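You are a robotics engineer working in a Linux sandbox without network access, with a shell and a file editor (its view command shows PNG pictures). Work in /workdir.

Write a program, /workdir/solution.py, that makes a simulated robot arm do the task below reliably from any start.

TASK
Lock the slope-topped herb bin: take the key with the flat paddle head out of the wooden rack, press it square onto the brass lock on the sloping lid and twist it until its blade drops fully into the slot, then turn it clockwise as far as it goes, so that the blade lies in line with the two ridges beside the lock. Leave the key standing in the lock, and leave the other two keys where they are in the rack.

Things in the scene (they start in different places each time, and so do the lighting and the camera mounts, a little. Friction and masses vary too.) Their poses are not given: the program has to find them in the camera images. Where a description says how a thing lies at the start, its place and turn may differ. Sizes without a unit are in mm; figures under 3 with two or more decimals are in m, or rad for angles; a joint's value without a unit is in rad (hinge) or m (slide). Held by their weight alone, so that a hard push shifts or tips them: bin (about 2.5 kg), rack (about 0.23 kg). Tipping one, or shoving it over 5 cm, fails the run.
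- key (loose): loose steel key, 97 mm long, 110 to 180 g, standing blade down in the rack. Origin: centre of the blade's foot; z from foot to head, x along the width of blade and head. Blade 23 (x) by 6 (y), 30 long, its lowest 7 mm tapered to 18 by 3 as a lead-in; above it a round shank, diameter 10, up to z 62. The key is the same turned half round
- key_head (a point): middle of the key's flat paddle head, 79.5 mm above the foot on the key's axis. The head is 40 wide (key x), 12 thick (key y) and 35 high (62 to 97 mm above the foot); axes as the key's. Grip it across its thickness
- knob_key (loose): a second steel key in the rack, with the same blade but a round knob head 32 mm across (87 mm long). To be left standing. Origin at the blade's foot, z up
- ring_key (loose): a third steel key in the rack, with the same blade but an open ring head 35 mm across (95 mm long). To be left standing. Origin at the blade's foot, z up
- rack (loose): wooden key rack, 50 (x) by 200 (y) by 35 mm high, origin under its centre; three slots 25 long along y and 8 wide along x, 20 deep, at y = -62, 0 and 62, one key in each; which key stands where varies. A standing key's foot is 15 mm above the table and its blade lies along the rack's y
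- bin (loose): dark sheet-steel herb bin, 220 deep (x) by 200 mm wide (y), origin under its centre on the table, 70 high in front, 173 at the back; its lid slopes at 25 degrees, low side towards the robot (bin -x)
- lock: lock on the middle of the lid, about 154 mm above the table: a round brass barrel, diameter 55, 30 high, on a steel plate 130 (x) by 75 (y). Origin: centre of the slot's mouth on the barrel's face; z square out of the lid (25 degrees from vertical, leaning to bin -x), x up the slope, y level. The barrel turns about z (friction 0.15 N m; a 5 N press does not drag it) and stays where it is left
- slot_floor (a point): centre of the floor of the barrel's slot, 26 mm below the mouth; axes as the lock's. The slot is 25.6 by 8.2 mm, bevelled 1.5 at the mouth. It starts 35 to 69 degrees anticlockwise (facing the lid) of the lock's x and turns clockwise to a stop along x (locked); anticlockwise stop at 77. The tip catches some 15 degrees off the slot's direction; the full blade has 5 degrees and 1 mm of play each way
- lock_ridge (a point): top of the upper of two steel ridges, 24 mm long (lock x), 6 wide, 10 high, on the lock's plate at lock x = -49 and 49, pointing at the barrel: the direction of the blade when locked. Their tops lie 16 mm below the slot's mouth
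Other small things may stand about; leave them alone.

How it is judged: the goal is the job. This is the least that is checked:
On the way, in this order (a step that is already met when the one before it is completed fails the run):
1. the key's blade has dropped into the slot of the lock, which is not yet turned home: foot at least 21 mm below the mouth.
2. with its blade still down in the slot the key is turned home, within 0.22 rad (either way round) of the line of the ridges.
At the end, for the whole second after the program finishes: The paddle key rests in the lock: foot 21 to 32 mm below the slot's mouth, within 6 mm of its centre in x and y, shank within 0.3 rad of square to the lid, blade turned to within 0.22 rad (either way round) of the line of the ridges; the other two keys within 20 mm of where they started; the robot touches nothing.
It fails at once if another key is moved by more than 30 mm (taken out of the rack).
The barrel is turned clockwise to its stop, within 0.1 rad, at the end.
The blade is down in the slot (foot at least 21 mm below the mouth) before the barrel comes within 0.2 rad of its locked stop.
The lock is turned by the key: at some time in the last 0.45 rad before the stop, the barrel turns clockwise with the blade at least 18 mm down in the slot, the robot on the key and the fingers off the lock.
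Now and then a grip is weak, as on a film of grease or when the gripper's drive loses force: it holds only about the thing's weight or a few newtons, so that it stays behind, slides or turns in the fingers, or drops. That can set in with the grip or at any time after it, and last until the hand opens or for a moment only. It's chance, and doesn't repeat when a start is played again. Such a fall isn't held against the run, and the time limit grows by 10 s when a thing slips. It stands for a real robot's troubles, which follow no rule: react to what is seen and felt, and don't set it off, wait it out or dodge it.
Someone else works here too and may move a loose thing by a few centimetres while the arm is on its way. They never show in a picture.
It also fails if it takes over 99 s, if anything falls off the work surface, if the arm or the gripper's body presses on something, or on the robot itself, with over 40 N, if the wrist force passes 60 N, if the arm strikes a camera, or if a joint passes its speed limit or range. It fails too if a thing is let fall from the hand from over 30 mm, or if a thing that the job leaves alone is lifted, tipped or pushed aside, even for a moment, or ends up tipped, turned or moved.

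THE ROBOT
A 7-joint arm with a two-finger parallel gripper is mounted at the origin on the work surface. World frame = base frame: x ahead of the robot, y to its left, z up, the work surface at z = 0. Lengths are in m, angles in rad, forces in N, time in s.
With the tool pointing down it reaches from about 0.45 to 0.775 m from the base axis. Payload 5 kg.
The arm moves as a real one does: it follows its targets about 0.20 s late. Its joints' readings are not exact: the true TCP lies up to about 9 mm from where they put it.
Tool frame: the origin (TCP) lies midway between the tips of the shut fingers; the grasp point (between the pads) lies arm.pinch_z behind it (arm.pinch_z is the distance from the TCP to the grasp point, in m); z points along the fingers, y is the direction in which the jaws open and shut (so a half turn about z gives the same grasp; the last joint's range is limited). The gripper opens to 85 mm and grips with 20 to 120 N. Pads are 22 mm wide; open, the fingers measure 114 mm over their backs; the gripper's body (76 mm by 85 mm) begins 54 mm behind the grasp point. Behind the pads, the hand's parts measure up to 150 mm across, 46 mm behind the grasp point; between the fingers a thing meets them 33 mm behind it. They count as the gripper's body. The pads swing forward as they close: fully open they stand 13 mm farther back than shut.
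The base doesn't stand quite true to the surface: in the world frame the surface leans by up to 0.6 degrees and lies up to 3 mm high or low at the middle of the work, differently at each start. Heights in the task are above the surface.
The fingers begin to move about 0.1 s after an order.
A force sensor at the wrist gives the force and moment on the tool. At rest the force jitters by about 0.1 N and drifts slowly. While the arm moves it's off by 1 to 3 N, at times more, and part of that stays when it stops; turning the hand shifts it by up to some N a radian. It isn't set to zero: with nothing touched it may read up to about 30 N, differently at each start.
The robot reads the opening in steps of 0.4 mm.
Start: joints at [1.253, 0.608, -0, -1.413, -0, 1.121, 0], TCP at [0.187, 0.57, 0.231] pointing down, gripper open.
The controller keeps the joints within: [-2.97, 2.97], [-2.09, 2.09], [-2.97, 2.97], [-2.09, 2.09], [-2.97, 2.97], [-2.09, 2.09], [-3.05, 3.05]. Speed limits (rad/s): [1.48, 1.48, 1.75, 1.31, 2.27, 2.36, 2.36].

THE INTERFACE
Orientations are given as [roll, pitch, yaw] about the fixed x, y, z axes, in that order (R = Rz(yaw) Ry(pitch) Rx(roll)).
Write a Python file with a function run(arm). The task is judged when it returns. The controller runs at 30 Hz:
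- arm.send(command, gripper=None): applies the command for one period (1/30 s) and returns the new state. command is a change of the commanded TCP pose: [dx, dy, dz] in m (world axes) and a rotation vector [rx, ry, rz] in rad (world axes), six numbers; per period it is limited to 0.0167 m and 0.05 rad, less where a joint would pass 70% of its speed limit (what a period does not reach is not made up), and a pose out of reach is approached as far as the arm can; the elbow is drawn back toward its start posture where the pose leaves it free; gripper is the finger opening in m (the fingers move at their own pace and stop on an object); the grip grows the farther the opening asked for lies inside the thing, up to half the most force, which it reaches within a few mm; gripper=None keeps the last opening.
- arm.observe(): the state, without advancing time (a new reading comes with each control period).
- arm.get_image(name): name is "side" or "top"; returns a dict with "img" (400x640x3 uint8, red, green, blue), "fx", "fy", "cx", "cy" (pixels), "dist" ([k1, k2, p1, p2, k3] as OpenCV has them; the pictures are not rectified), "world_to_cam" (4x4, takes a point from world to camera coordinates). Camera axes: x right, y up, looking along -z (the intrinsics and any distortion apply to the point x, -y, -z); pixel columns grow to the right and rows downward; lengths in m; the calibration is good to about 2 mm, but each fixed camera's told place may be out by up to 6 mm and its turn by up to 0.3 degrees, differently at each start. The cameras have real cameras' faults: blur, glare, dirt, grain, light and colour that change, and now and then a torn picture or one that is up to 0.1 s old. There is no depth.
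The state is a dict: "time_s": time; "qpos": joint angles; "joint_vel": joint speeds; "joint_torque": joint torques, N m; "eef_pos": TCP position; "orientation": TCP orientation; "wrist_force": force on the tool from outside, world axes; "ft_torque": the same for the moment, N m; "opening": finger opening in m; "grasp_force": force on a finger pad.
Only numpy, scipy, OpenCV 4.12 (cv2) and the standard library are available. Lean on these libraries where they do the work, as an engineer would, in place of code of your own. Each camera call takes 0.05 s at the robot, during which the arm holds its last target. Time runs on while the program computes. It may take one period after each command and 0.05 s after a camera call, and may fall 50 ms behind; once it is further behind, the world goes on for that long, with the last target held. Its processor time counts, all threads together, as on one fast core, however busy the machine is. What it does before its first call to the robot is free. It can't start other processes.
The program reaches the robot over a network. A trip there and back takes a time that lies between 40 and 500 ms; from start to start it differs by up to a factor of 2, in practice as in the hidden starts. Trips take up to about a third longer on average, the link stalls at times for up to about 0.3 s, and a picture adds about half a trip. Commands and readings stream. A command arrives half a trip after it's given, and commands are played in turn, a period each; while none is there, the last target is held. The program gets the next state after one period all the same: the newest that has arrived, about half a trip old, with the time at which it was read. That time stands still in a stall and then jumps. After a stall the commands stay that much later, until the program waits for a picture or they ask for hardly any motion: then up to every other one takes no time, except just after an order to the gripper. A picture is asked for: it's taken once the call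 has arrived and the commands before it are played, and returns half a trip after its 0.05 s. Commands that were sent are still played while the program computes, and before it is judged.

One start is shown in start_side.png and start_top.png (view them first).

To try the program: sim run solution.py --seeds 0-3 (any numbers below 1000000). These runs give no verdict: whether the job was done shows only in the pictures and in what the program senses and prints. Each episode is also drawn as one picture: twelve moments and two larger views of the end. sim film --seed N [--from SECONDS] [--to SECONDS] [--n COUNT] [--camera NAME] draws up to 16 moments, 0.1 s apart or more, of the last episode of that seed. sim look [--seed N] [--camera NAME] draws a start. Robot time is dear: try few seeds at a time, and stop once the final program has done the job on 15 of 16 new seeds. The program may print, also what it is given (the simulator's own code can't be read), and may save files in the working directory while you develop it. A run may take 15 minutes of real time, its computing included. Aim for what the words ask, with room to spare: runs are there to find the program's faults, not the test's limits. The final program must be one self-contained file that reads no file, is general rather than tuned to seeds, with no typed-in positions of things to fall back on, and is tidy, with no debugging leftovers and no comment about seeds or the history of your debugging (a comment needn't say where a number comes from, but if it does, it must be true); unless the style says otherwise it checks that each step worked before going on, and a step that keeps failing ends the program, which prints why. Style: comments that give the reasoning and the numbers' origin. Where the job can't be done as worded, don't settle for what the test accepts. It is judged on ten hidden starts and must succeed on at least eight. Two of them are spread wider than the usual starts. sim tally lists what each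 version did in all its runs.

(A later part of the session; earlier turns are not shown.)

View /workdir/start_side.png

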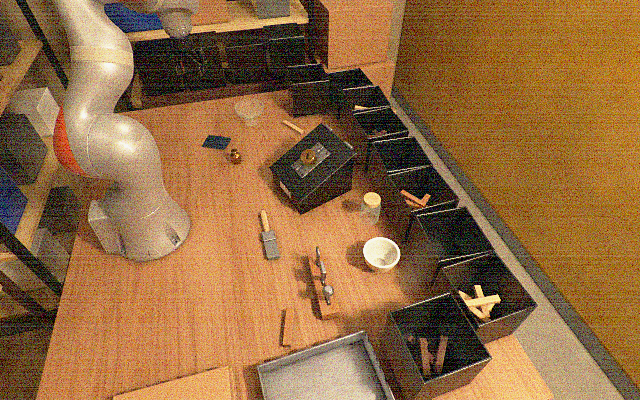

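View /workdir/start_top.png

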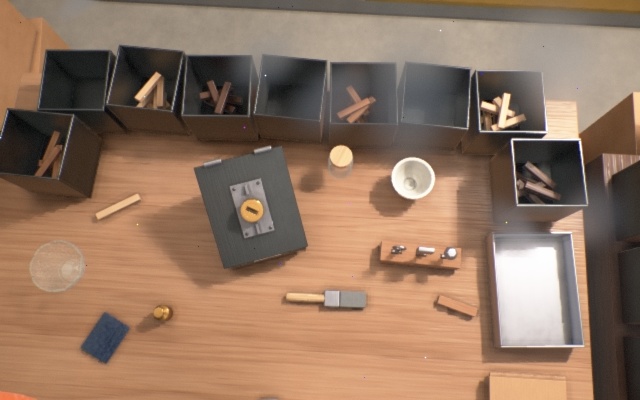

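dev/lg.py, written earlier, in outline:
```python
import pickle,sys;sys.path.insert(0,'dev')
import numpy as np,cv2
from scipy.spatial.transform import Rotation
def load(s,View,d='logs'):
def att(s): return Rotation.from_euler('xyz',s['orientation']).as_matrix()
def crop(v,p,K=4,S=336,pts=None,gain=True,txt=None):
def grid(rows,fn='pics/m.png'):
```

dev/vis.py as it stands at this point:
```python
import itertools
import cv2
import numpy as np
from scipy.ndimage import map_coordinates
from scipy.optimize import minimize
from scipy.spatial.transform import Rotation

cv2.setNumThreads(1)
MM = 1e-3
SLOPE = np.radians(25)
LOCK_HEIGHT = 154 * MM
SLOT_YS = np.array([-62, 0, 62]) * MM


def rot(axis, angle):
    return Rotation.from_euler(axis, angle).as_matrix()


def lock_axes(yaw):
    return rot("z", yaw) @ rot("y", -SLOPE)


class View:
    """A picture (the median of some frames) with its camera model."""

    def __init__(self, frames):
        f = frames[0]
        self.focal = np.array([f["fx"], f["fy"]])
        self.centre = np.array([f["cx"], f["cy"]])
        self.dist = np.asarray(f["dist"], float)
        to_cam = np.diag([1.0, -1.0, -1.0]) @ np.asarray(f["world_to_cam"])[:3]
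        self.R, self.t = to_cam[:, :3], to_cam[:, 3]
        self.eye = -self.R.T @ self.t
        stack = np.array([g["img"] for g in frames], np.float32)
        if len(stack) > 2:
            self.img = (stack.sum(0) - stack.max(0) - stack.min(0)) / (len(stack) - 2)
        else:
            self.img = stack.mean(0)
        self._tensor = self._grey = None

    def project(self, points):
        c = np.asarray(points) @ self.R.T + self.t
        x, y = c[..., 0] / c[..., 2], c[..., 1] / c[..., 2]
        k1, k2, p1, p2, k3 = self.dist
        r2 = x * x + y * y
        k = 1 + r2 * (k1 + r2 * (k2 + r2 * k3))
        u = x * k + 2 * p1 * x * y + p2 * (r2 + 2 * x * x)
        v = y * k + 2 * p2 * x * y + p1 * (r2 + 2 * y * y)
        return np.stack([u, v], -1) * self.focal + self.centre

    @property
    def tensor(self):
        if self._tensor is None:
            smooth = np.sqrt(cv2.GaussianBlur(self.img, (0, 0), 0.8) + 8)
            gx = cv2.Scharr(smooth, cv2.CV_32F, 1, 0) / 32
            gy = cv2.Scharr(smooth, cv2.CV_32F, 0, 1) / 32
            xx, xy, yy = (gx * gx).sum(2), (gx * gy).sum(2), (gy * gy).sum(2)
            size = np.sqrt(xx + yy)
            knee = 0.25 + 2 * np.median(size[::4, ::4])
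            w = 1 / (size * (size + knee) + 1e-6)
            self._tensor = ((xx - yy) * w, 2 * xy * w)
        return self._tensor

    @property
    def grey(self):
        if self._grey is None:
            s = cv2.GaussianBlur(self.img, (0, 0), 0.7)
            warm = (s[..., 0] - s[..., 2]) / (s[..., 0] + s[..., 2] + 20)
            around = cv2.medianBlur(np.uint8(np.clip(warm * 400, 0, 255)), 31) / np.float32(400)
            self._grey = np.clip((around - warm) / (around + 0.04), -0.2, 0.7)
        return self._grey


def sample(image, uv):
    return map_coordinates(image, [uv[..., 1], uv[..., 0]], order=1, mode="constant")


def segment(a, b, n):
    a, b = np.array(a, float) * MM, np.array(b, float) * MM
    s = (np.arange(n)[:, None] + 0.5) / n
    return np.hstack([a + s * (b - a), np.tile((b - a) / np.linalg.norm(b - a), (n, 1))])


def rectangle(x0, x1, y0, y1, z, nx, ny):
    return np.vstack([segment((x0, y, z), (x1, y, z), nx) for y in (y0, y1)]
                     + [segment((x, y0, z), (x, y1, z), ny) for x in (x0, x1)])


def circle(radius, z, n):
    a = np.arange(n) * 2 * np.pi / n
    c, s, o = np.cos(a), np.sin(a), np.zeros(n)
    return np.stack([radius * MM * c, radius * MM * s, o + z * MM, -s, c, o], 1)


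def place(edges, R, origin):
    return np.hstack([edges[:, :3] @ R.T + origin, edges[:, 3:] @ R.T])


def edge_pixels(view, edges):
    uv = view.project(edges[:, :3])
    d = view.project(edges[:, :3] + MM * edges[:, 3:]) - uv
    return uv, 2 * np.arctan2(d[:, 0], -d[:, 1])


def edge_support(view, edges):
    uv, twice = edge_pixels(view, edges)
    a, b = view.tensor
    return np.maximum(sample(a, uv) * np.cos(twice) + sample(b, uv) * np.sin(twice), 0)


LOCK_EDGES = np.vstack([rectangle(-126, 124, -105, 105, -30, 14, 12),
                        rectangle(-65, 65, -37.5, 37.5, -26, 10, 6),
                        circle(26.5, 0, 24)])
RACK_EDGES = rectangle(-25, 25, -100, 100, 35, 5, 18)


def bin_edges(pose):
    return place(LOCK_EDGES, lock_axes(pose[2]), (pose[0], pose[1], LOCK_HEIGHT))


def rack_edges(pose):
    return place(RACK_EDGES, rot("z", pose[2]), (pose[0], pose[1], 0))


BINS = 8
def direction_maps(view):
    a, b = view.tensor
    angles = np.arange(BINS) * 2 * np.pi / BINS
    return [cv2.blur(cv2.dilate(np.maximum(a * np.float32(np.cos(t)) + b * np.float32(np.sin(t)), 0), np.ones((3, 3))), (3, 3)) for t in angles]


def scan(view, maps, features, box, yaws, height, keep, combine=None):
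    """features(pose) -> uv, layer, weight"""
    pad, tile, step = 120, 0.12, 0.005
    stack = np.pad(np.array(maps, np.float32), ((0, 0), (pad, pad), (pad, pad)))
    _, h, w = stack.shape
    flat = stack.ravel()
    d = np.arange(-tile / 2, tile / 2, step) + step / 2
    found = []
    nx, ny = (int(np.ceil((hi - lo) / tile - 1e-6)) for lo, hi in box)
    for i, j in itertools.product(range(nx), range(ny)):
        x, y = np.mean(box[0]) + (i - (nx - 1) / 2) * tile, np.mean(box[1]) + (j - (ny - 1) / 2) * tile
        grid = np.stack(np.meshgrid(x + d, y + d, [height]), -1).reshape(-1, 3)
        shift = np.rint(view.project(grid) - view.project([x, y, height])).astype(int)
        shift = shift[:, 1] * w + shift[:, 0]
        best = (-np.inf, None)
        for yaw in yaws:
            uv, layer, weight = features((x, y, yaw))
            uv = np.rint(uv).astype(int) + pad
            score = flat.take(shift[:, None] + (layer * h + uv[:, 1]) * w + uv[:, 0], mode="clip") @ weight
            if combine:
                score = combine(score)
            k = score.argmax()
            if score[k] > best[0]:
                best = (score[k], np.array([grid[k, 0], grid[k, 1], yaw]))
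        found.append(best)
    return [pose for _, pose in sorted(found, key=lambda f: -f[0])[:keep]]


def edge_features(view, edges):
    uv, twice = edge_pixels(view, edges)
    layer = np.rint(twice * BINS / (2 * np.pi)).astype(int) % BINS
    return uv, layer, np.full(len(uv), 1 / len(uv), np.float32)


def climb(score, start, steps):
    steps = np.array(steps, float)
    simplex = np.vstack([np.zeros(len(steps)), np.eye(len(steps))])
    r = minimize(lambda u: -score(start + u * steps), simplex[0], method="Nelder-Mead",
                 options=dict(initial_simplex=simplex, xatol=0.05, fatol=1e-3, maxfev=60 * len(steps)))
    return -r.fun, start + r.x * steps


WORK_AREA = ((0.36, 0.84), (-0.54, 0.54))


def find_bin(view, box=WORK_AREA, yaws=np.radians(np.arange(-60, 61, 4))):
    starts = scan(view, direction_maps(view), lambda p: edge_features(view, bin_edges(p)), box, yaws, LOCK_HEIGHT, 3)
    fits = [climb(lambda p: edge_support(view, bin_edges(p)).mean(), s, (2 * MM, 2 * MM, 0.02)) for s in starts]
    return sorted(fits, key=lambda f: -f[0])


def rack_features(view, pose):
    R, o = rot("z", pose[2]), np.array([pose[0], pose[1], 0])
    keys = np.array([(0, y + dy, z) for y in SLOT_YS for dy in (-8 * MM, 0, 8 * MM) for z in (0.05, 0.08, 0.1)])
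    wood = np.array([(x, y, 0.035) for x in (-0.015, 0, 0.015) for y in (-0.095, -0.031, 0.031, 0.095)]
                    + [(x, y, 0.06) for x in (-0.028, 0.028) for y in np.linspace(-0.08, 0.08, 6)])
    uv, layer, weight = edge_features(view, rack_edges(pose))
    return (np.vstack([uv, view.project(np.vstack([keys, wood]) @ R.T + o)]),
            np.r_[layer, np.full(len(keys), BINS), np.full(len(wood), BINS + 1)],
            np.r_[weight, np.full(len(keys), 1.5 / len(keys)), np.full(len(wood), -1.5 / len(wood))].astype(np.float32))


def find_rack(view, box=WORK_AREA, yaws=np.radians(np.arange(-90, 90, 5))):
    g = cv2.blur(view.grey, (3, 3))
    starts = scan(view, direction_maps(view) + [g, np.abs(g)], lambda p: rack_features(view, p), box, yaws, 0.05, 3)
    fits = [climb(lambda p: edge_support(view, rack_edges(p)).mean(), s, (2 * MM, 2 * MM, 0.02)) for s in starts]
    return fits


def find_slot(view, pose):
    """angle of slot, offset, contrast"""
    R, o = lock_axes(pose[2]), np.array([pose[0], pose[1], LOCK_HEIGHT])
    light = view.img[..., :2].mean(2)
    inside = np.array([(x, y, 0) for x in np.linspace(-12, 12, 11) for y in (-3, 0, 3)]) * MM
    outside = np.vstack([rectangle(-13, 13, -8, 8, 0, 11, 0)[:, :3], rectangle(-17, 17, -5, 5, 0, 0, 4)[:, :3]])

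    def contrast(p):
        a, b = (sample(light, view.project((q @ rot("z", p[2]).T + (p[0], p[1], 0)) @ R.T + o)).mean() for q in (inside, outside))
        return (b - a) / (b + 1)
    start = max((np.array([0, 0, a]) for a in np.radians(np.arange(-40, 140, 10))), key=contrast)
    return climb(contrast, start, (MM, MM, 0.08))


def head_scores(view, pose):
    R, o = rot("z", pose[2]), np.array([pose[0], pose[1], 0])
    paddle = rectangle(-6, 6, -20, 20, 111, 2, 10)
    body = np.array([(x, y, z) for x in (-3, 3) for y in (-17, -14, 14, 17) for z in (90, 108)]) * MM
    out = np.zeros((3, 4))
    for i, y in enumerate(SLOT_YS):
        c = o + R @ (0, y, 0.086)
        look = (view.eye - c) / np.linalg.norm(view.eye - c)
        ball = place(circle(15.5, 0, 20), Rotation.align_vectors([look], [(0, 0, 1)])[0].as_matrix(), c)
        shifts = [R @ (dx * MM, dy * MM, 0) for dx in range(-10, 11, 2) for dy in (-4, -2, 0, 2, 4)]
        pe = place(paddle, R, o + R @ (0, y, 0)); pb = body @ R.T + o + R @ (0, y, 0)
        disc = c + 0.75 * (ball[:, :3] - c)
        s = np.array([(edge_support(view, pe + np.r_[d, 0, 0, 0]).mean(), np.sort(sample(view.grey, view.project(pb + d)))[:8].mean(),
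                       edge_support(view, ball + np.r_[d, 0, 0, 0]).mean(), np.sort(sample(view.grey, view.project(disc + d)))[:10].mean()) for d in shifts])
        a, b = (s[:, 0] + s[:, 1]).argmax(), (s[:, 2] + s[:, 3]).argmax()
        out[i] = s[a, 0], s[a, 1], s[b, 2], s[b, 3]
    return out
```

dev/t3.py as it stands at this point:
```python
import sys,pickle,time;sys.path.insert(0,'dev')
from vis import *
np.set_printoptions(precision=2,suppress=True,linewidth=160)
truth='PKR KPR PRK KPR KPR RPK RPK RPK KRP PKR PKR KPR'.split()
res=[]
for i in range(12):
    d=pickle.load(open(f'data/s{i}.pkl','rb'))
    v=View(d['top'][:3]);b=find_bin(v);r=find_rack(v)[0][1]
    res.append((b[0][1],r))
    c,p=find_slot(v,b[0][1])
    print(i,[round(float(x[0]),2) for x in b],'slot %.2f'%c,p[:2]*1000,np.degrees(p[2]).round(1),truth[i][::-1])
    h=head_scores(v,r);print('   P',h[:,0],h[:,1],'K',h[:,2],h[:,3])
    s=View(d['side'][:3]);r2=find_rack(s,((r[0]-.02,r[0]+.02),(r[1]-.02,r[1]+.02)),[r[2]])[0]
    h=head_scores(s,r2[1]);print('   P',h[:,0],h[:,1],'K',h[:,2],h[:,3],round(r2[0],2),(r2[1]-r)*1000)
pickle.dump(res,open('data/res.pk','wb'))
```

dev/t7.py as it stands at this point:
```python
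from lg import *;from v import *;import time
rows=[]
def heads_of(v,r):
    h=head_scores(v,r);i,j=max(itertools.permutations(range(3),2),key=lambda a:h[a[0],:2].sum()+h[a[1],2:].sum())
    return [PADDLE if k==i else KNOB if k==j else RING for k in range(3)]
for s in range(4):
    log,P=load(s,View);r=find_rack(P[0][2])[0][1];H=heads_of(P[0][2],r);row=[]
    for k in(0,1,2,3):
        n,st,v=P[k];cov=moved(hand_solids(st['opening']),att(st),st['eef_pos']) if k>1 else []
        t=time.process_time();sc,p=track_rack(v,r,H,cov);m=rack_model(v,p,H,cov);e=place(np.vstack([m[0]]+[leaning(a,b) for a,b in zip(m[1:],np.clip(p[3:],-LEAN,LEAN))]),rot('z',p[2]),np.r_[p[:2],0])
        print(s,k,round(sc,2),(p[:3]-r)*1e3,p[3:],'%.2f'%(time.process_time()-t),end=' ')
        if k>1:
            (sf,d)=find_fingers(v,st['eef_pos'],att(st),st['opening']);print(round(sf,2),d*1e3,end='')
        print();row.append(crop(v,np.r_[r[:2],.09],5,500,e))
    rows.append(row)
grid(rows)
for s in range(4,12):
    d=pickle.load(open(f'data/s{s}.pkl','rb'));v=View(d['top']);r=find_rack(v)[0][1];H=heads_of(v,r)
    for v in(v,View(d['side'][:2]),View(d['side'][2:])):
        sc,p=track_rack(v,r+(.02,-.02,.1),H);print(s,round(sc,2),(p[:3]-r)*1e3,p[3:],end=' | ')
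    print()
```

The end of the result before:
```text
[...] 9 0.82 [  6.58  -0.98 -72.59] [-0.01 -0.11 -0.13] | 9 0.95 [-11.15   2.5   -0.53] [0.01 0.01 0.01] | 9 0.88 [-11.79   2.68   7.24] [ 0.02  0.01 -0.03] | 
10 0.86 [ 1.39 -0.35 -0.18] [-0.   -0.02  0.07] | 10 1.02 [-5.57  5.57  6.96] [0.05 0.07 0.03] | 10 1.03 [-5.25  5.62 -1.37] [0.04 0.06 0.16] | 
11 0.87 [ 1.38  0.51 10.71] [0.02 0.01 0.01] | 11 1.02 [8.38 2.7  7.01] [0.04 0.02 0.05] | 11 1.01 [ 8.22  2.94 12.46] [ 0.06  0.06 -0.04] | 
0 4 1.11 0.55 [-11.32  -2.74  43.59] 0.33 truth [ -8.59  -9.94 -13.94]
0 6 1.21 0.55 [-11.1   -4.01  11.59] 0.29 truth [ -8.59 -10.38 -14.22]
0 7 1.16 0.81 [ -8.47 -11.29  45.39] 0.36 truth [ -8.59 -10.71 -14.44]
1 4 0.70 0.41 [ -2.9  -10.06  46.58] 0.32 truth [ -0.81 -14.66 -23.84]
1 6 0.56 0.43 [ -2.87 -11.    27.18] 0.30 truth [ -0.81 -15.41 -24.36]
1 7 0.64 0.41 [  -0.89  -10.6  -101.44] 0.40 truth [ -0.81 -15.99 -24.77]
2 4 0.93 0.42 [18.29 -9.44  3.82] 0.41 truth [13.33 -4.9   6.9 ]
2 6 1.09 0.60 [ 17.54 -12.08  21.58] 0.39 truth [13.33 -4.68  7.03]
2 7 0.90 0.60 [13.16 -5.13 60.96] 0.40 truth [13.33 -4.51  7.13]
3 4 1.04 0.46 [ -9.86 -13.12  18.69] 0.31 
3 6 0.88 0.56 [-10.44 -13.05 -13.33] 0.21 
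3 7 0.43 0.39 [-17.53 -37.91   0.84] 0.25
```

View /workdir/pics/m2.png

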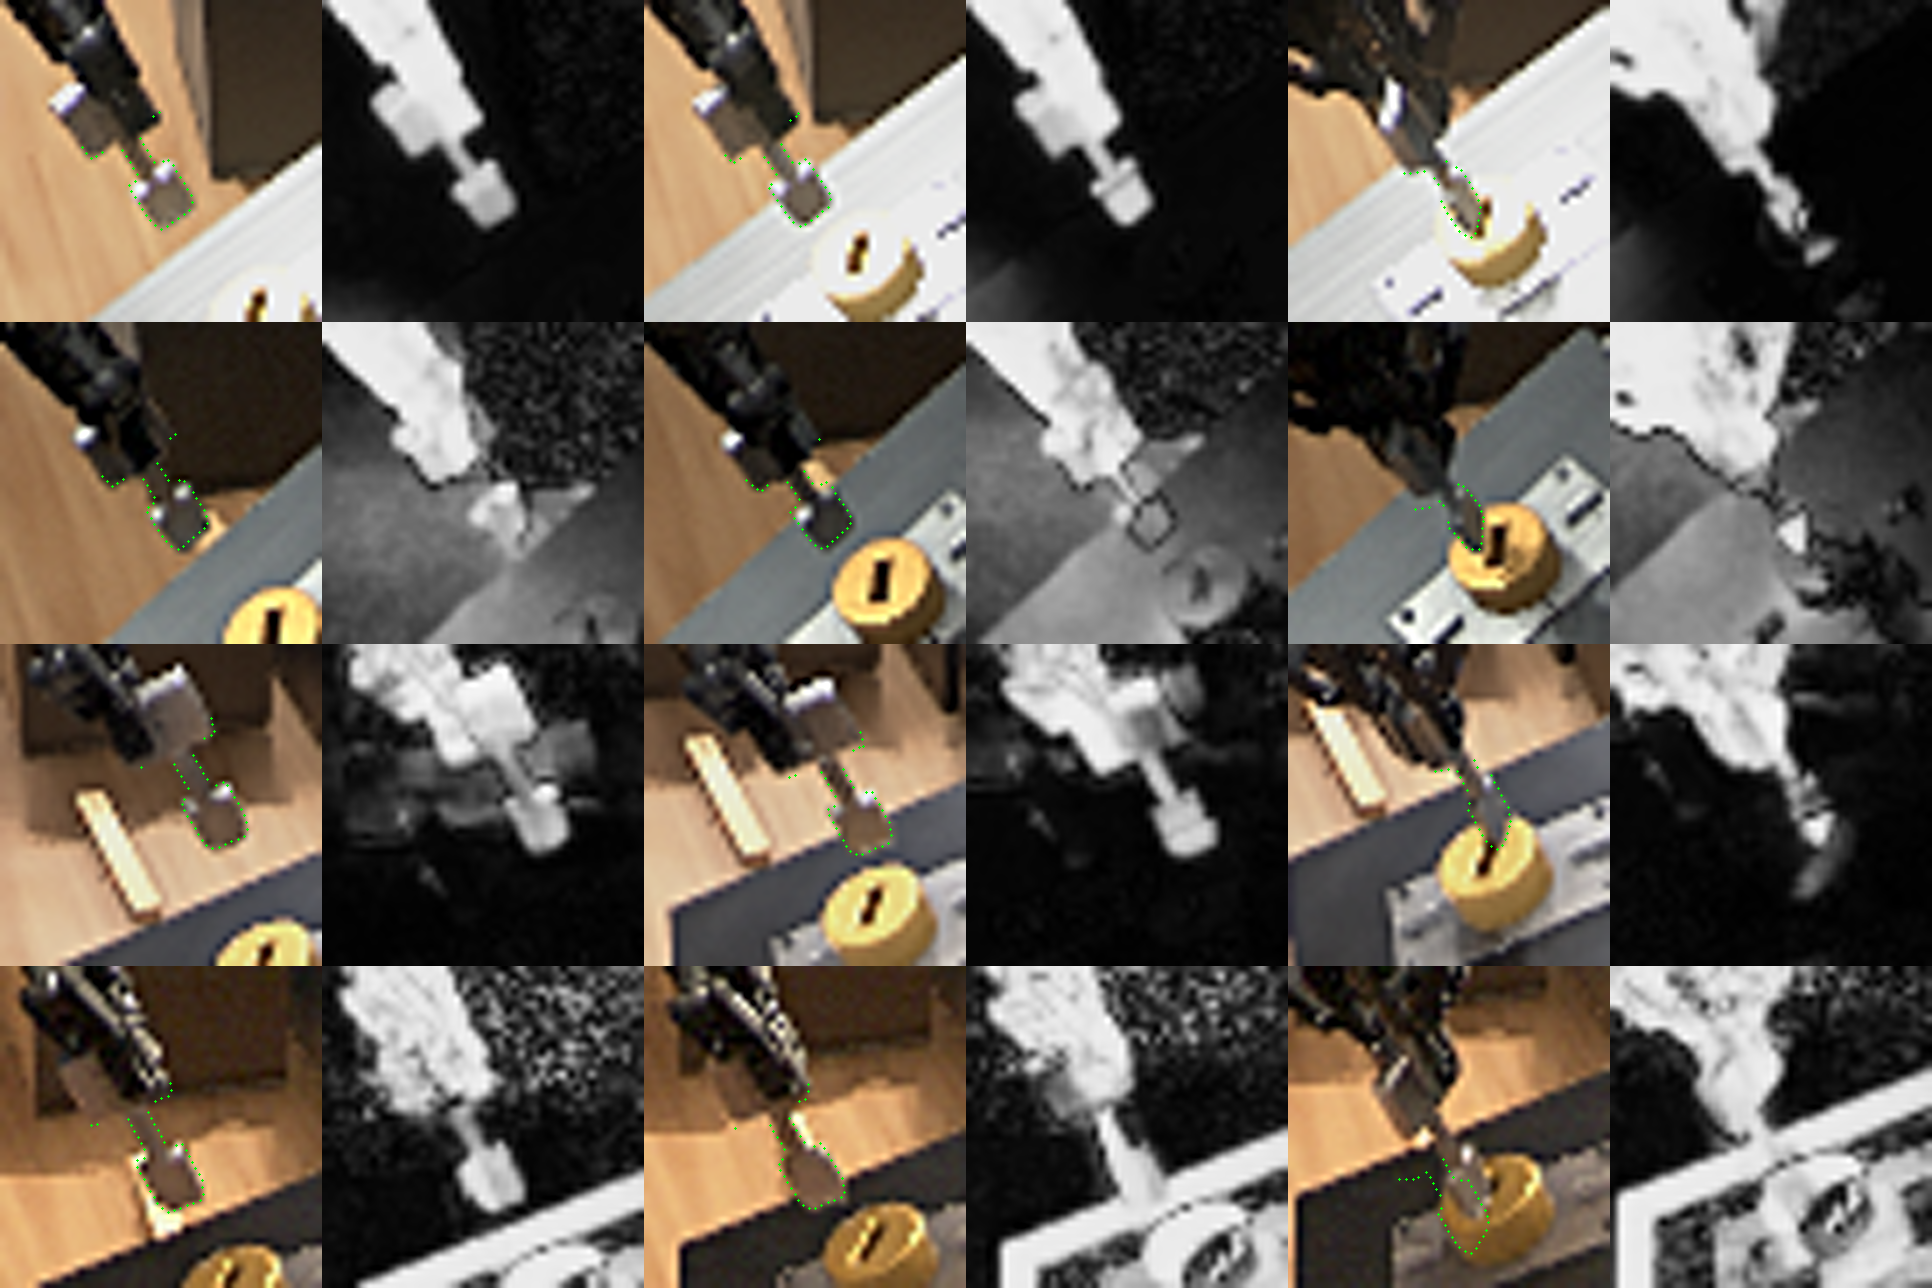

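```bash
cd /workdir; cat > dev/p1.py <<'E'
"""Lock the herb bin with the paddle key.

Cameras and joint readings each err by several mm, and the slot forgives only 4 to 5 mm.  So the
top camera says what stands where, the side camera measures the hand against its goal in one and
the same picture (which cancels those errors), and the wrist sensor guides every contact.

Units are m, rad, N and s; the shapes of things are written in mm, as the task gives them.
"""
import itertools

import cv2
import numpy as np
from scipy.ndimage import map_coordinates
from scipy.optimize import minimize
from scipy.spatial.transform import Rotation

cv2.setNumThreads(1)  # processor time counts for all threads together

MM = 1e-3
UP = np.array([0.0, 0.0, 1.0])


# ---------------------------------------------------------------------------------- geometry

def rot(axis, angle):
    c, s = np.cos(angle), np.sin(angle)
    R = np.array([[c, -s, 0], [s, c, 0], [0, 0, 1]])
    return np.roll(R, "zxy".index(axis), (0, 1))


def turned(R, rotvec):
    return Rotation.from_rotvec(rotvec).as_matrix() @ R


def turn_between(a, b):
    return Rotation.from_matrix(b @ a.T).as_rotvec()


def unit(v):
    return v / (np.linalg.norm(v, axis=-1, keepdims=True) + 1e-12)


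# A solid is the corner points of a convex body.  Edges are rows of a point and its tangent.

def block(xs, ys, zs):
    return np.array(list(itertools.product(xs, ys, zs)), float) * MM


def moved(solids, R, origin):
    return [s @ R.T + origin for s in solids]


def segment(a, b, n):
    a, b = np.array(a, float) * MM, np.array(b, float) * MM
    along = (np.arange(n)[:, None] + 0.5) / n
    return np.hstack([a + along * (b - a), np.tile(unit(b - a), (n, 1))])


def rectangle(half_x, half_y, z, nx, ny):
    return np.vstack([segment((-half_x, y, z), (half_x, y, z), nx) for y in (-half_y, half_y)]
                     + [segment((x, -half_y, z), (x, half_y, z), ny) for x in (-half_x, half_x)])


def circle(radius, z, n):
    a = np.arange(n) * 2 * np.pi / n
    c, s, zero = np.cos(a), np.sin(a), np.zeros(n)
    return np.stack([radius * MM * c, radius * MM * s, zero + z * MM, -s, c, zero], 1)


def placed(edges, R, origin):
    return np.hstack([edges[:, :3] @ R.T + origin, edges[:, 3:] @ R.T])


def relative(edges, R, origin):
    return placed(edges, R.T, -R.T @ origin)


# ------------------------------------------------------------------------------------ things
# Sizes are the task's, except where noted.  A pose of the bin or the rack is (x, y, yaw).

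BLADE = np.vstack([block((-9, 9), (-1.5, 1.5), (0,)), block((-11.5, 11.5), (-3, 3), (7, 30))])
SHOULDER = block((-11.5, 11.5), (-3, 3), (20, 30))  # what shows of a blade above the rack
SHANK = np.vstack([circle(5, z, 10)[:, :3] for z in (30, 62)])
PADDLE = block((-20, 20), (-6, 6), (62, 97))
KNOB = np.vstack([circle(16 * np.cos(a), 71 + 16 * np.sin(a), 14)[:, :3]
                  for a in np.linspace(-1.3, 1.3, 7)])
RING = np.vstack([circle(17.5, y, 14)[:, [0, 2, 1]] for y in (-2, 2)]) + 77.5 * MM * UP

RACK = block((-25, 25), (-100, 100), (0, 35))
RACK_TOP = rectangle(25, 100, 35, 5, 18)
RACK_SLOTS = np.array([(0, y, 15) for y in (-62, 0, 62)]) * MM  # where the keys' feet stand
LEAN = 0.15  # keys topple in the rack: 2 mm of play over the 13 mm of full blade in the slot

LOCK_HEIGHT = 154 * MM
SLOPE = np.radians(25)
SLOT_DEPTH = 26 * MM
BARREL_RADIUS = 27.5 * MM
# Lid, plate and barrel face in the lock's frame.  The lid overhangs the bin, and the face is a
# little smaller than the barrel: both were measured in pictures.
BIN_EDGES = np.vstack([placed(rectangle(125, 105, -30, 14, 12), np.eye(3), (-MM, 0, 0)),
                       rectangle(65, 37.5, -26, 10, 6), circle(26.5, 0, 24)])

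WORK_AREA = ((0.36, 0.84), (-0.54, 0.54))  # x and y: the table within the arm's reach


def rack_frame(pose):
    return rot("z", pose[2]), np.array([pose[0], pose[1], 0.0])


def lock_frame(pose):
    return rot("z", pose[2]) @ rot("y", -SLOPE), np.array([pose[0], pose[1], LOCK_HEIGHT])


def hand_solids(opening):
    """The two fingers, then the links and the body, in the tool frame (fitted to pictures)."""
    tip = -13 * (opening / 0.085) ** 2.5  # the pads swing back as they open
    w = opening / MM / 2
    fingers = [np.vstack([block((-11, 11), (s * w, s * (w + 7)), (tip,)),
                          block((-11, 11), (s * w, s * (w + 14)), (tip - 11, tip - 37))])
               for s in (-1, 1)]
    links = [np.vstack([block((-11, 11), (s * w, s * (w + 26)), (tip - 40,)),
                        block((-19, 19), (s * (w - 25), s * (w + 34)), (tip - 70, -110))])
             for s in (-1, 1)]
    return fingers + links + [block((-38, 38), (-43, 43), (-73, -200))]


# ------------------------------------------------------------------------------------ seeing
# Brightness cannot be trusted (the lid is black in one light and white in another), so things
# are found by laying their outlines on the picture's edges.

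DIRECTIONS = 8  # edge directions told apart in the coarse search


class View:
    """One camera's picture, made from a few frames, with the camera's model."""

    def __init__(self, frames):
        first = frames[0]
        self.focal = np.array([first["fx"], first["fy"]])
        self.centre = np.array([first["cx"], first["cy"]])
        self.dist = np.asarray(first["dist"], float)
        to_cam = np.diag([1.0, -1.0, -1.0]) @ np.asarray(first["world_to_cam"])[:3]
        self.R, self.t = to_cam[:, :3], to_cam[:, 3]
        self.eye = -self.R.T @ self.t

        # Dropping each pixel's extremes removes a torn or stale frame.
        stack = np.array([f["img"] for f in frames], np.float32)
        if len(stack) > 2:
            self.img = (stack.sum(0) - stack.max(0) - stack.min(0)) / (len(stack) - 2)
        else:
            self.img = stack.mean(0)

        # Colour edges as a vector at twice the gradient's angle, which ignores which side is
        # brighter.  Its length saturates at a knee set by the grain, so glints do not dominate.
        smooth = np.sqrt(cv2.GaussianBlur(self.img, (0, 0), 0.8) + 8)
        gx, gy = (cv2.Scharr(smooth, cv2.CV_32F, *d, scale=1 / 32) for d in ((1, 0), (0, 1)))
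        xx, xy, yy = (np.einsum("ijk,ijk->ij", a, b) for a, b in ((gx, gx), (gx, gy), (gy, gy)))
        size = np.sqrt(xx + yy)
        knee = 0.25 + 2 * np.median(size[::4, ::4])
        scale = 1 / (size * (size + knee) + 1e-6)
        self.edge = ((xx - yy) * scale, 2 * xy * scale)

        # Steel is greyer than the wood round it, whatever the colour of the light.
        soft = cv2.GaussianBlur(self.img, (0, 0), 0.7)
        warm = (soft[..., 0] - soft[..., 2]) / (soft[..., 0] + soft[..., 2] + 20)
        around = cv2.medianBlur(np.uint8(np.clip(warm * 400, 0, 255)), 31) / np.float32(400)
        self.grey = np.clip((around - warm) / (around + 0.04), -0.2, 0.7)
        self.log = np.log(soft + 12)

    def project(self, points):
        c = np.asarray(points) @ self.R.T + self.t
        x, y = c[..., 0] / c[..., 2], c[..., 1] / c[..., 2]
        k1, k2, p1, p2, k3 = self.dist
        r2 = x * x + y * y
        k = 1 + r2 * (k1 + r2 * (k2 + r2 * k3))
        u = x * k + 2 * p1 * x * y + p2 * (r2 + 2 * x * x)
        v = y * k + 2 * p2 * x * y + p1 * (r2 + 2 * y * y)
        return np.stack([u, v], -1) * self.focal + self.centre

    def pixels(self, edges):
        """Where edge samples fall, their inward normals, and twice the normals' angles."""
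        uv = self.project(edges[:, :3])
        inward = unit(self.project(edges[:, :3] + MM * edges[:, 3:]) - uv)[:, ::-1] * (-1, 1)
        return uv, inward, 2 * np.arctan2(inward[:, 1], inward[:, 0])

    def support(self, edges):
        """How well the picture's edges run along the given ones, from 0 to 1."""
        uv, _, twice = self.pixels(edges)
        along = sample(self.edge[0], uv) * np.cos(twice) + sample(self.edge[1], uv) * np.sin(twice)
        return np.maximum(along, 0).mean()

    def steps(self, image, edges):
        """An image's value just inside an outline less that just outside, for each sample."""
        uv, inward, _ = self.pixels(edges)
        return sample(image, uv + 1.3 * inward) - sample(image, uv - 1.3 * inward)

    def direction_maps(self):
        """Edge strength for each direction, spread a little for the coarse search."""
        angles = np.arange(DIRECTIONS, dtype=np.float32) * 2 * np.pi / DIRECTIONS
        maps = (np.maximum(self.edge[0] * np.cos(a) + self.edge[1] * np.sin(a), 0) for a in angles)
        return [cv2.blur(cv2.dilate(m, np.ones((3, 3))), (3, 3)) for m in maps]

    def lookups(self, edges):
        """The pixel and the direction map in which to look up each edge sample."""
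        uv, _, twice = self.pixels(edges)
        return uv, np.rint(twice * DIRECTIONS / (2 * np.pi)).astype(int) % DIRECTIONS

    def outline(self, solids, covers=(), spacing=1.5):
        """Edges round the joint silhouette of solids, less what the covers hide."""
        hulls = []
        for solid in [*solids, *covers]:
            uv = self.project(solid).astype(np.float32)
            order = cv2.convexHull(uv, returnPoints=False)[:, 0]
            hulls.append((solid[order], uv[order], np.roll(uv[order], -1, 0) - uv[order]))
        parts = []
        for i, (corners, _, sides_uv) in enumerate(hulls[:len(solids)]):
            sides = np.roll(corners, -1, 0) - corners
            length = np.linalg.norm(sides_uv, axis=1)
            end = np.cumsum(length)
            s = np.arange(spacing / 2, end[-1], spacing)
            k = np.searchsorted(end, s)
            points = corners[k] + (1 - (end[k] - s) / length[k])[:, None] * sides[k]
            uv, seen = self.project(points), np.ones(len(s), bool)
            for _, other, other_sides in hulls[:i] + hulls[i + 1:]:
                inward = unit(other_sides)[:, ::-1] * (-1, 1)
                seen &= ((uv[:, None] - other) * inward).sum(2).min(1) < -0.5
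            parts.append(np.hstack([points, unit(sides[k])])[seen])
        return np.vstack(parts)


def sample(image, uv):
    return map_coordinates(image, [uv[..., 1], uv[..., 0]], order=1, mode="constant")


def scan(view, maps, features, area, yaws, height, keep=1, combine=None):
    """Coarse search over x, y and yaw: the best pose in each of the `keep` best tiles.

    features(pose) gives the pixels, map numbers and weights whose weighted sum is the score.
    Within a tile perspective hardly changes, so one projection per yaw is merely shifted about.
    """
    pad, tile, pitch = 120, 0.12, 5 * MM
    stack = np.pad(np.array(maps, np.float32), ((0, 0), (pad, pad), (pad, pad)))
    _, rows, columns = stack.shape
    offsets = np.arange(-tile / 2, tile / 2, pitch) + pitch / 2
    counts = [max(1, round((high - low) / tile)) for low, high in area]
    centres = [np.mean(span) + (np.arange(n) - (n - 1) / 2) * tile for span, n in zip(area, counts)]
    found = []
    for x, y in itertools.product(*centres):
        grid = np.stack(np.meshgrid(x + offsets, y + offsets, [height]), -1).reshape(-1, 3)
        shift = np.rint(view.project(grid) - view.project([x, y, height])).astype(int)
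        shift = shift[:, 1:] * columns + shift[:, :1]
        results = []
        for yaw in yaws:
            uv, layer, weight = features((x, y, yaw))
            u, v = np.rint(uv).astype(int).T + pad
            score = stack.take(shift + (layer * rows + v) * columns + u, mode="clip") @ weight
            score = combine(score) if combine else score
            results.append((score.max(), *grid[score.argmax(), :2], yaw))
        found.append(max(results))
    return [np.array(f[1:]) for f in sorted(found, reverse=True)[:keep]]


def climb(score, start, steps):
    """The local maximum of a score near start: (score, place)."""
    steps = np.array(steps, float)
    simplex = np.vstack([np.zeros(len(steps)), np.eye(len(steps))])
    options = dict(initial_simplex=simplex, xatol=0.1, fatol=2e-3, maxfev=40 * len(steps))
    best = minimize(lambda u: -score(start + u * steps), simplex[0], method="Nelder-Mead",
                    options=options)
    return -best.fun, start + best.x * steps


def near(pose):
    """Area and yaws to search for a thing that someone may have moved a few centimetres."""
    return ((pose[0],) * 2, (pose[1],) * 2), pose[2] + np.radians(np.arange(-24, 25, 4))


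POSE_STEPS = (2 * MM, 2 * MM, 0.02)


def find_bins(view, area, yaws, keep=1):
    """Candidates for the bin as (edge support, pose)."""
    weight = np.full(len(BIN_EDGES), 1 / len(BIN_EDGES), np.float32)

    def edges(pose):
        return placed(BIN_EDGES, *lock_frame(pose))

    starts = scan(view, view.direction_maps(), lambda p: (*view.lookups(edges(p)), weight),
                  area, yaws, LOCK_HEIGHT, keep)
    return [climb(lambda p: view.support(edges(p)), s, POSE_STEPS) for s in starts]


def find_slot(view, pose):
    """(How much darker than the brass the slot is, its angle from the lock's x)."""
    R, origin = lock_frame(pose)
    light = view.img[..., :2].mean(2)  # red and green: brass is dark in blue, like the slot
    inside = block(np.linspace(-12, 12, 11), (-3, 0, 3), (0,))
    outside = np.vstack([block(np.linspace(-12, 12, 11), (-8, 8), (0,)),
                         block((-17, 17), (-4, -1, 1, 4), (0,))])

    def contrast(q):
        parts = moved([inside, outside], R @ rot("z", q[2]), origin + R[:, :2] @ q[:2])
        slot, brass = (sample(light, view.project(part)).mean() for part in parts)
        return (brass - slot) / (brass + 1)

    starts = (np.array([0, 0, a]) for a in np.radians(np.arange(-10, 100, 10)))
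    score, best = climb(contrast, max(starts, key=contrast), (MM, MM, 0.08))
    return score, best[2]


def find_racks(view, keep):
    """Candidates for the rack's pose: its top's edges, round three grey spots parted by wood."""
    steel = np.vstack([slot + block((0,), (-8, 0, 8), (35, 65, 85)) for slot in RACK_SLOTS])
    wood = np.vstack([block((-15, 0, 15), (-95, -31, 31, 95), (35,)),
                      block((-28, 28), np.linspace(-80, 80, 6), (60,))])
    weight = np.concatenate([np.full(len(part), w / len(part), np.float32)
                             for part, w in ((RACK_TOP, 1), (steel, 1.5), (wood, -1.5))])
    spots = np.repeat([DIRECTIONS, DIRECTIONS + 1], [len(steel), len(wood)])

    def features(pose):
        frame = rack_frame(pose)
        uv, layer = view.lookups(placed(RACK_TOP, *frame))
        spots_uv = view.project(np.vstack(moved([steel, wood], *frame)))
        return np.vstack([uv, spots_uv]), np.r_[layer, spots], weight

    grey = cv2.blur(view.grey, (3, 3))
    starts = scan(view, view.direction_maps() + [grey, np.abs(grey)], features, WORK_AREA,
                  np.radians(np.arange(-90, 90, 5)), 0.05, keep)
    return [climb(lambda p: view.support(placed(RACK_TOP, *rack_frame(p))), s, POSE_STEPS)[1]
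            for s in starts]


def leaning(edges, lean):
    """A key's edges in the rack's frame, leant over about the middle of the slot's hold."""
    out = edges.copy()
    out[:, 0] += lean * (edges[:, 2] - 28.5 * MM)
    return out


def key_outline(view, pose, slot, head, covers=()):
    """The outline of an upright key in one of the rack's slots, in the rack's frame."""
    R, origin = rack_frame(pose)
    key = moved([SHOULDER, SHANK, head], R @ rot("z", np.pi / 2), origin + R @ RACK_SLOTS[slot])
    return relative(view.outline(key, covers), R, origin)


def steel_score(view, edges):
    return 0.6 * view.support(edges) + view.steps(view.grey, edges).mean()


def tell_keys(view, pose):
    """(Score, the heads slot by slot, the score's lead over any order with another paddle)."""
    R, origin = rack_frame(pose)
    shapes = (PADDLE, KNOB, RING)
    fit = np.zeros((3, 3))
    for slot, shape in itertools.product(range(3), repeat=2):
        edges = key_outline(view, pose, slot, shapes[shape])
        fit[slot, shape] = max(
            steel_score(view, placed(leaning(edges, lean), R, origin + shift * R[:, 1]))
            for lean in np.linspace(-LEAN, LEAN, 9) for shift in (-2 * MM, 0, 2 * MM))
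    orders = sorted(((fit[range(3), order].mean(), order)
                     for order in itertools.permutations(range(3))), reverse=True)
    score, best = orders[0]
    rival = next(s for s, order in orders if order.index(0) != best.index(0))
    return score, [shapes[k] for k in best], score - rival


def track_rack(view, pose, heads, covers):
    """(Score, pose) of the rack near an earlier pose, each key leaning as it may."""
    def model(at):
        frame = rack_frame(at)
        wood = [view.outline(moved([part], *frame), covers, 4) for part in (RACK, RACK[1::2])]
        keys = [key_outline(view, at, slot, head, covers) for slot, head in enumerate(heads)]
        return relative(np.vstack(wood), *frame), keys

    # The coarse search scores ten parts apart: the wood, and each key at each of three leans.
    wood, keys = model(pose)
    leans = (-LEAN, 0, LEAN)
    parts = [leaning(key[::2], lean) for key in keys for lean in leans]
    steel = np.vstack(parts)
    member = np.repeat(np.eye(10)[1:], [len(part) for part in parts], 0) * 3 / len(steel)
    weight = np.float32(np.vstack([np.tile(np.eye(10)[0] * 0.6 / len(wood), (len(wood), 1)),
                                   0.6 * member, member, -member]))

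    def features(p):
        edges = placed(np.vstack([wood, steel]), *rack_frame(p))
        uv, layer = view.lookups(edges)
        key_uv, inward, _ = view.pixels(edges[len(wood):])
        return (np.vstack([uv, key_uv + 1.6 * inward, key_uv - 1.6 * inward]),
                np.r_[layer, np.full(2 * len(steel), DIRECTIONS)], weight)

    start = scan(view, view.direction_maps() + [view.grey], features, *near(pose), 0.05,
                 combine=lambda s: s[:, 0] + s[:, 1:].reshape(-1, 3, 3).max(2).sum(1))[0]
    wood, keys = model(start)

    def score(p):
        frame = rack_frame(p)
        edges = np.vstack([leaning(key, a) for key, a in zip(keys, np.clip(p[3:], -LEAN, LEAN))])
        return 0.6 * view.support(placed(wood, *frame)) + steel_score(view, placed(edges, *frame))

    starts = (np.r_[start, 0.9 * np.array(a)] for a in itertools.product(leans, repeat=3))
    value, best = climb(score, max(starts, key=score), POSE_STEPS + (0.03,) * 3)
    return value, best[:3]


def find_fingers(view, hand):
    """(Score, the level shift from where the joints put the open fingers to where they show)."""
    edges = view.outline(hand[:2], hand[2:], 1.0)
    dark = -view.log[..., 0]

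    def score(shift):
        at = placed(edges, np.eye(3), np.r_[shift, 0])
        return view.support(at) + 0.5 * np.tanh(1.5 * view.steps(dark, at)).mean()

    grid = block(np.arange(-21, 22, 3), np.arange(-24, 25, 4), (0,))[:, :2]
    value, shift = climb(score, max(grid, key=score), (2 * MM, 2 * MM))
    return value, np.r_[shift, 0]


def change_map(view, before, point):
    """How unlike an earlier picture each pixel is (0 to 1), the light round a point allowed for."""
    d = view.log - before.log
    u, v = np.maximum(view.project(point).astype(int) - 30, 0)
    d -= np.median(d[v:v + 60, u:u + 60], (0, 1))
    light = d.mean(2)
    return np.tanh(1.2 * np.abs(light) + 3 * np.linalg.norm(d - light[..., None], axis=2))


def find_held_key(view, before, K, foot, hand, length, span, swings=(0.0,)):
    """(Score, shift of the foot, swing about the key's y) of a key believed to be at K, foot.

    The lowest `length` of the key is matched.  One camera gives no depth, so the shift is
    sought across the picture and along the key, within `span` of each.
    """
    edges = relative(view.outline(moved([BLADE, SHANK, PADDLE], K, foot), hand, 1.0), K, foot)
    edges = edges[edges[:, 2] < length]
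    axes = np.c_[unit(np.cross(foot - view.eye, K[:, 2])), K[:, 2]]
    change = change_map(view, before, foot)

    def score(q):
        at = placed(edges, K @ rot("y", q[2]), foot + axes @ q[:2])
        return view.support(at) - 0.3 * before.support(at) + view.steps(change, at).mean()

    # A key that swings does so about the pads, which carries its foot sideways.
    grid = [np.array([a - 0.075 * np.sin(s) * K[:, 0] @ axes[:, 0], b, s]) for s in swings
            for a in np.arange(-span[0], span[0] + MM, 4 * MM)
            for b in np.arange(-span[1], span[1] + MM, 4 * MM)]
    value, q = climb(score, max(grid, key=score), (2 * MM, 2 * MM, 0.03))
    return value, axes @ q[:2], q[2]

E
cat > dev/t10.py <<'E'
from lg import *;from p1 import *;import time
truth='PKR KPR PRK KPR KPR RPK RPK RPK KRP PKR PKR KPR'.split()
nm=lambda H:''.join('P' if h is PADDLE else 'K' if h is KNOB else 'R' for h in H)[::-1]
for s in range(12):
    d=pickle.load(open(f'data/s{s}.pkl','rb'));t=time.process_time();v=View(d['top'][:3]);t1=time.process_time()
    B=[(round(sc,2),*np.round(find_slot(v,p),2)) for sc,p in find_bins(v,WORK_AREA,np.radians(np.arange(-60,61,4)),4)];t2=time.process_time()
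    R=[tell_keys(v,p) for p in find_racks(v,2)];t3=time.process_time()
    print(s,np.array(B).ravel(),truth[s],[(round(float(a),2),nm(h),round(float(m),2)) for a,h,m in R],np.diff([t,t1,t2,t3]))
E
OMP_NUM_THREADS=1 python3 dev/t10.py
```

```text
0 [ 0.59  0.39  0.92  0.59  0.39  0.91  0.28  0.35 -1.53  0.25  0.01  0.02] PKR [(0.68, 'PKR', 0.04), (0.46, 'KRP', 0.05)] [0.78 1.72 1.73]
1 [ 0.66  0.48  0.81  0.66  0.48  0.82  0.33  0.19  0.52  0.25  0.45 -0.1 ] KPR [(0.69, 'KPR', 0.07), (0.69, 'KPR', 0.07)] [0.36 1.62 1.86]
2 [ 0.63  0.5   1.2   0.31  0.42 -0.05  0.26  0.51  0.21  0.27  0.15  0.1 ] PRK [(0.58, 'PRK', 0.02), (0.41, 'RKP', 0.01)] [0.05 1.17 1.63]
3 [0.64 0.4  1.03 0.34 0.42 0.05 0.34 0.42 0.02 0.29 0.42 0.1 ] KPR [(0.58, 'KPR', 0.03), (0.29, 'KPR', 0.02)] [0.05 1.36 1.71]
4 [ 0.68  0.48  0.65  0.3   0.57  0.22  0.3   0.26 -1.67  0.27  0.49  1.06] KPR [(0.65, 'KPR', 0.06), (0.33, 'PRK', 0.02)] [0.04 1.31 1.47]
5 [0.65 0.42 0.78 0.28 0.06 1.86 0.26 0.01 1.46 0.26 0.21 2.17] RPK [(0.66, 'RPK', 0.04), (0.45, 'RKP', 0.0)] [0.04 1.16 1.44]
6 [0.64 0.46 1.2  0.64 0.46 1.21 0.25 0.48 0.27 0.29 0.01 1.11] RPK [(0.61, 'RPK', 0.06), (0.61, 'RPK', 0.05)] [0.04 1.39 1.6 ]
7 [ 0.68  0.49  0.64  0.29  0.6  -0.35  0.32  0.38  1.67  0.34  0.36  1.55] RPK [(0.54, 'RPK', 0.02), (0.39, 'RKP', 0.03)] [0.04 1.29 1.63]
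8 [0.63 0.46 0.92 0.63 0.46 0.92 0.28 0.35 0.16 0.25 0.24 1.87] KRP [(0.64, 'KRP', 0.07), (0.35, 'RKP', 0.0)] [0.05 1.15 1.88]
9 [0.25 0.42 0.33 0.35 0.21 0.84 0.23 0.13 0.54 0.35 0.21 0.84] PKR [(0.6, 'RKP', 0.01), (0.6, 'RKP', 0.0)] [0.04 1.22 1.54]
10 [0.53 0.42 1.01 0.28 0.36 0.36 0.27 0.58 0.14 0.26 0.55 0.16] PKR [(0.64, 'PKR', 0.05), (0.49, 'RPK', 0.02)] [0.04 1.18 1.5 ]
11 [0.6  0.34 1.17 0.28 0.   1.59 0.23 0.02 0.87 0.22 0.01 1.74] KPR [(0.6, 'KPR', 0.05), (0.34, 'KPR', 0.02)] [0.04 1.27 1.53]
```

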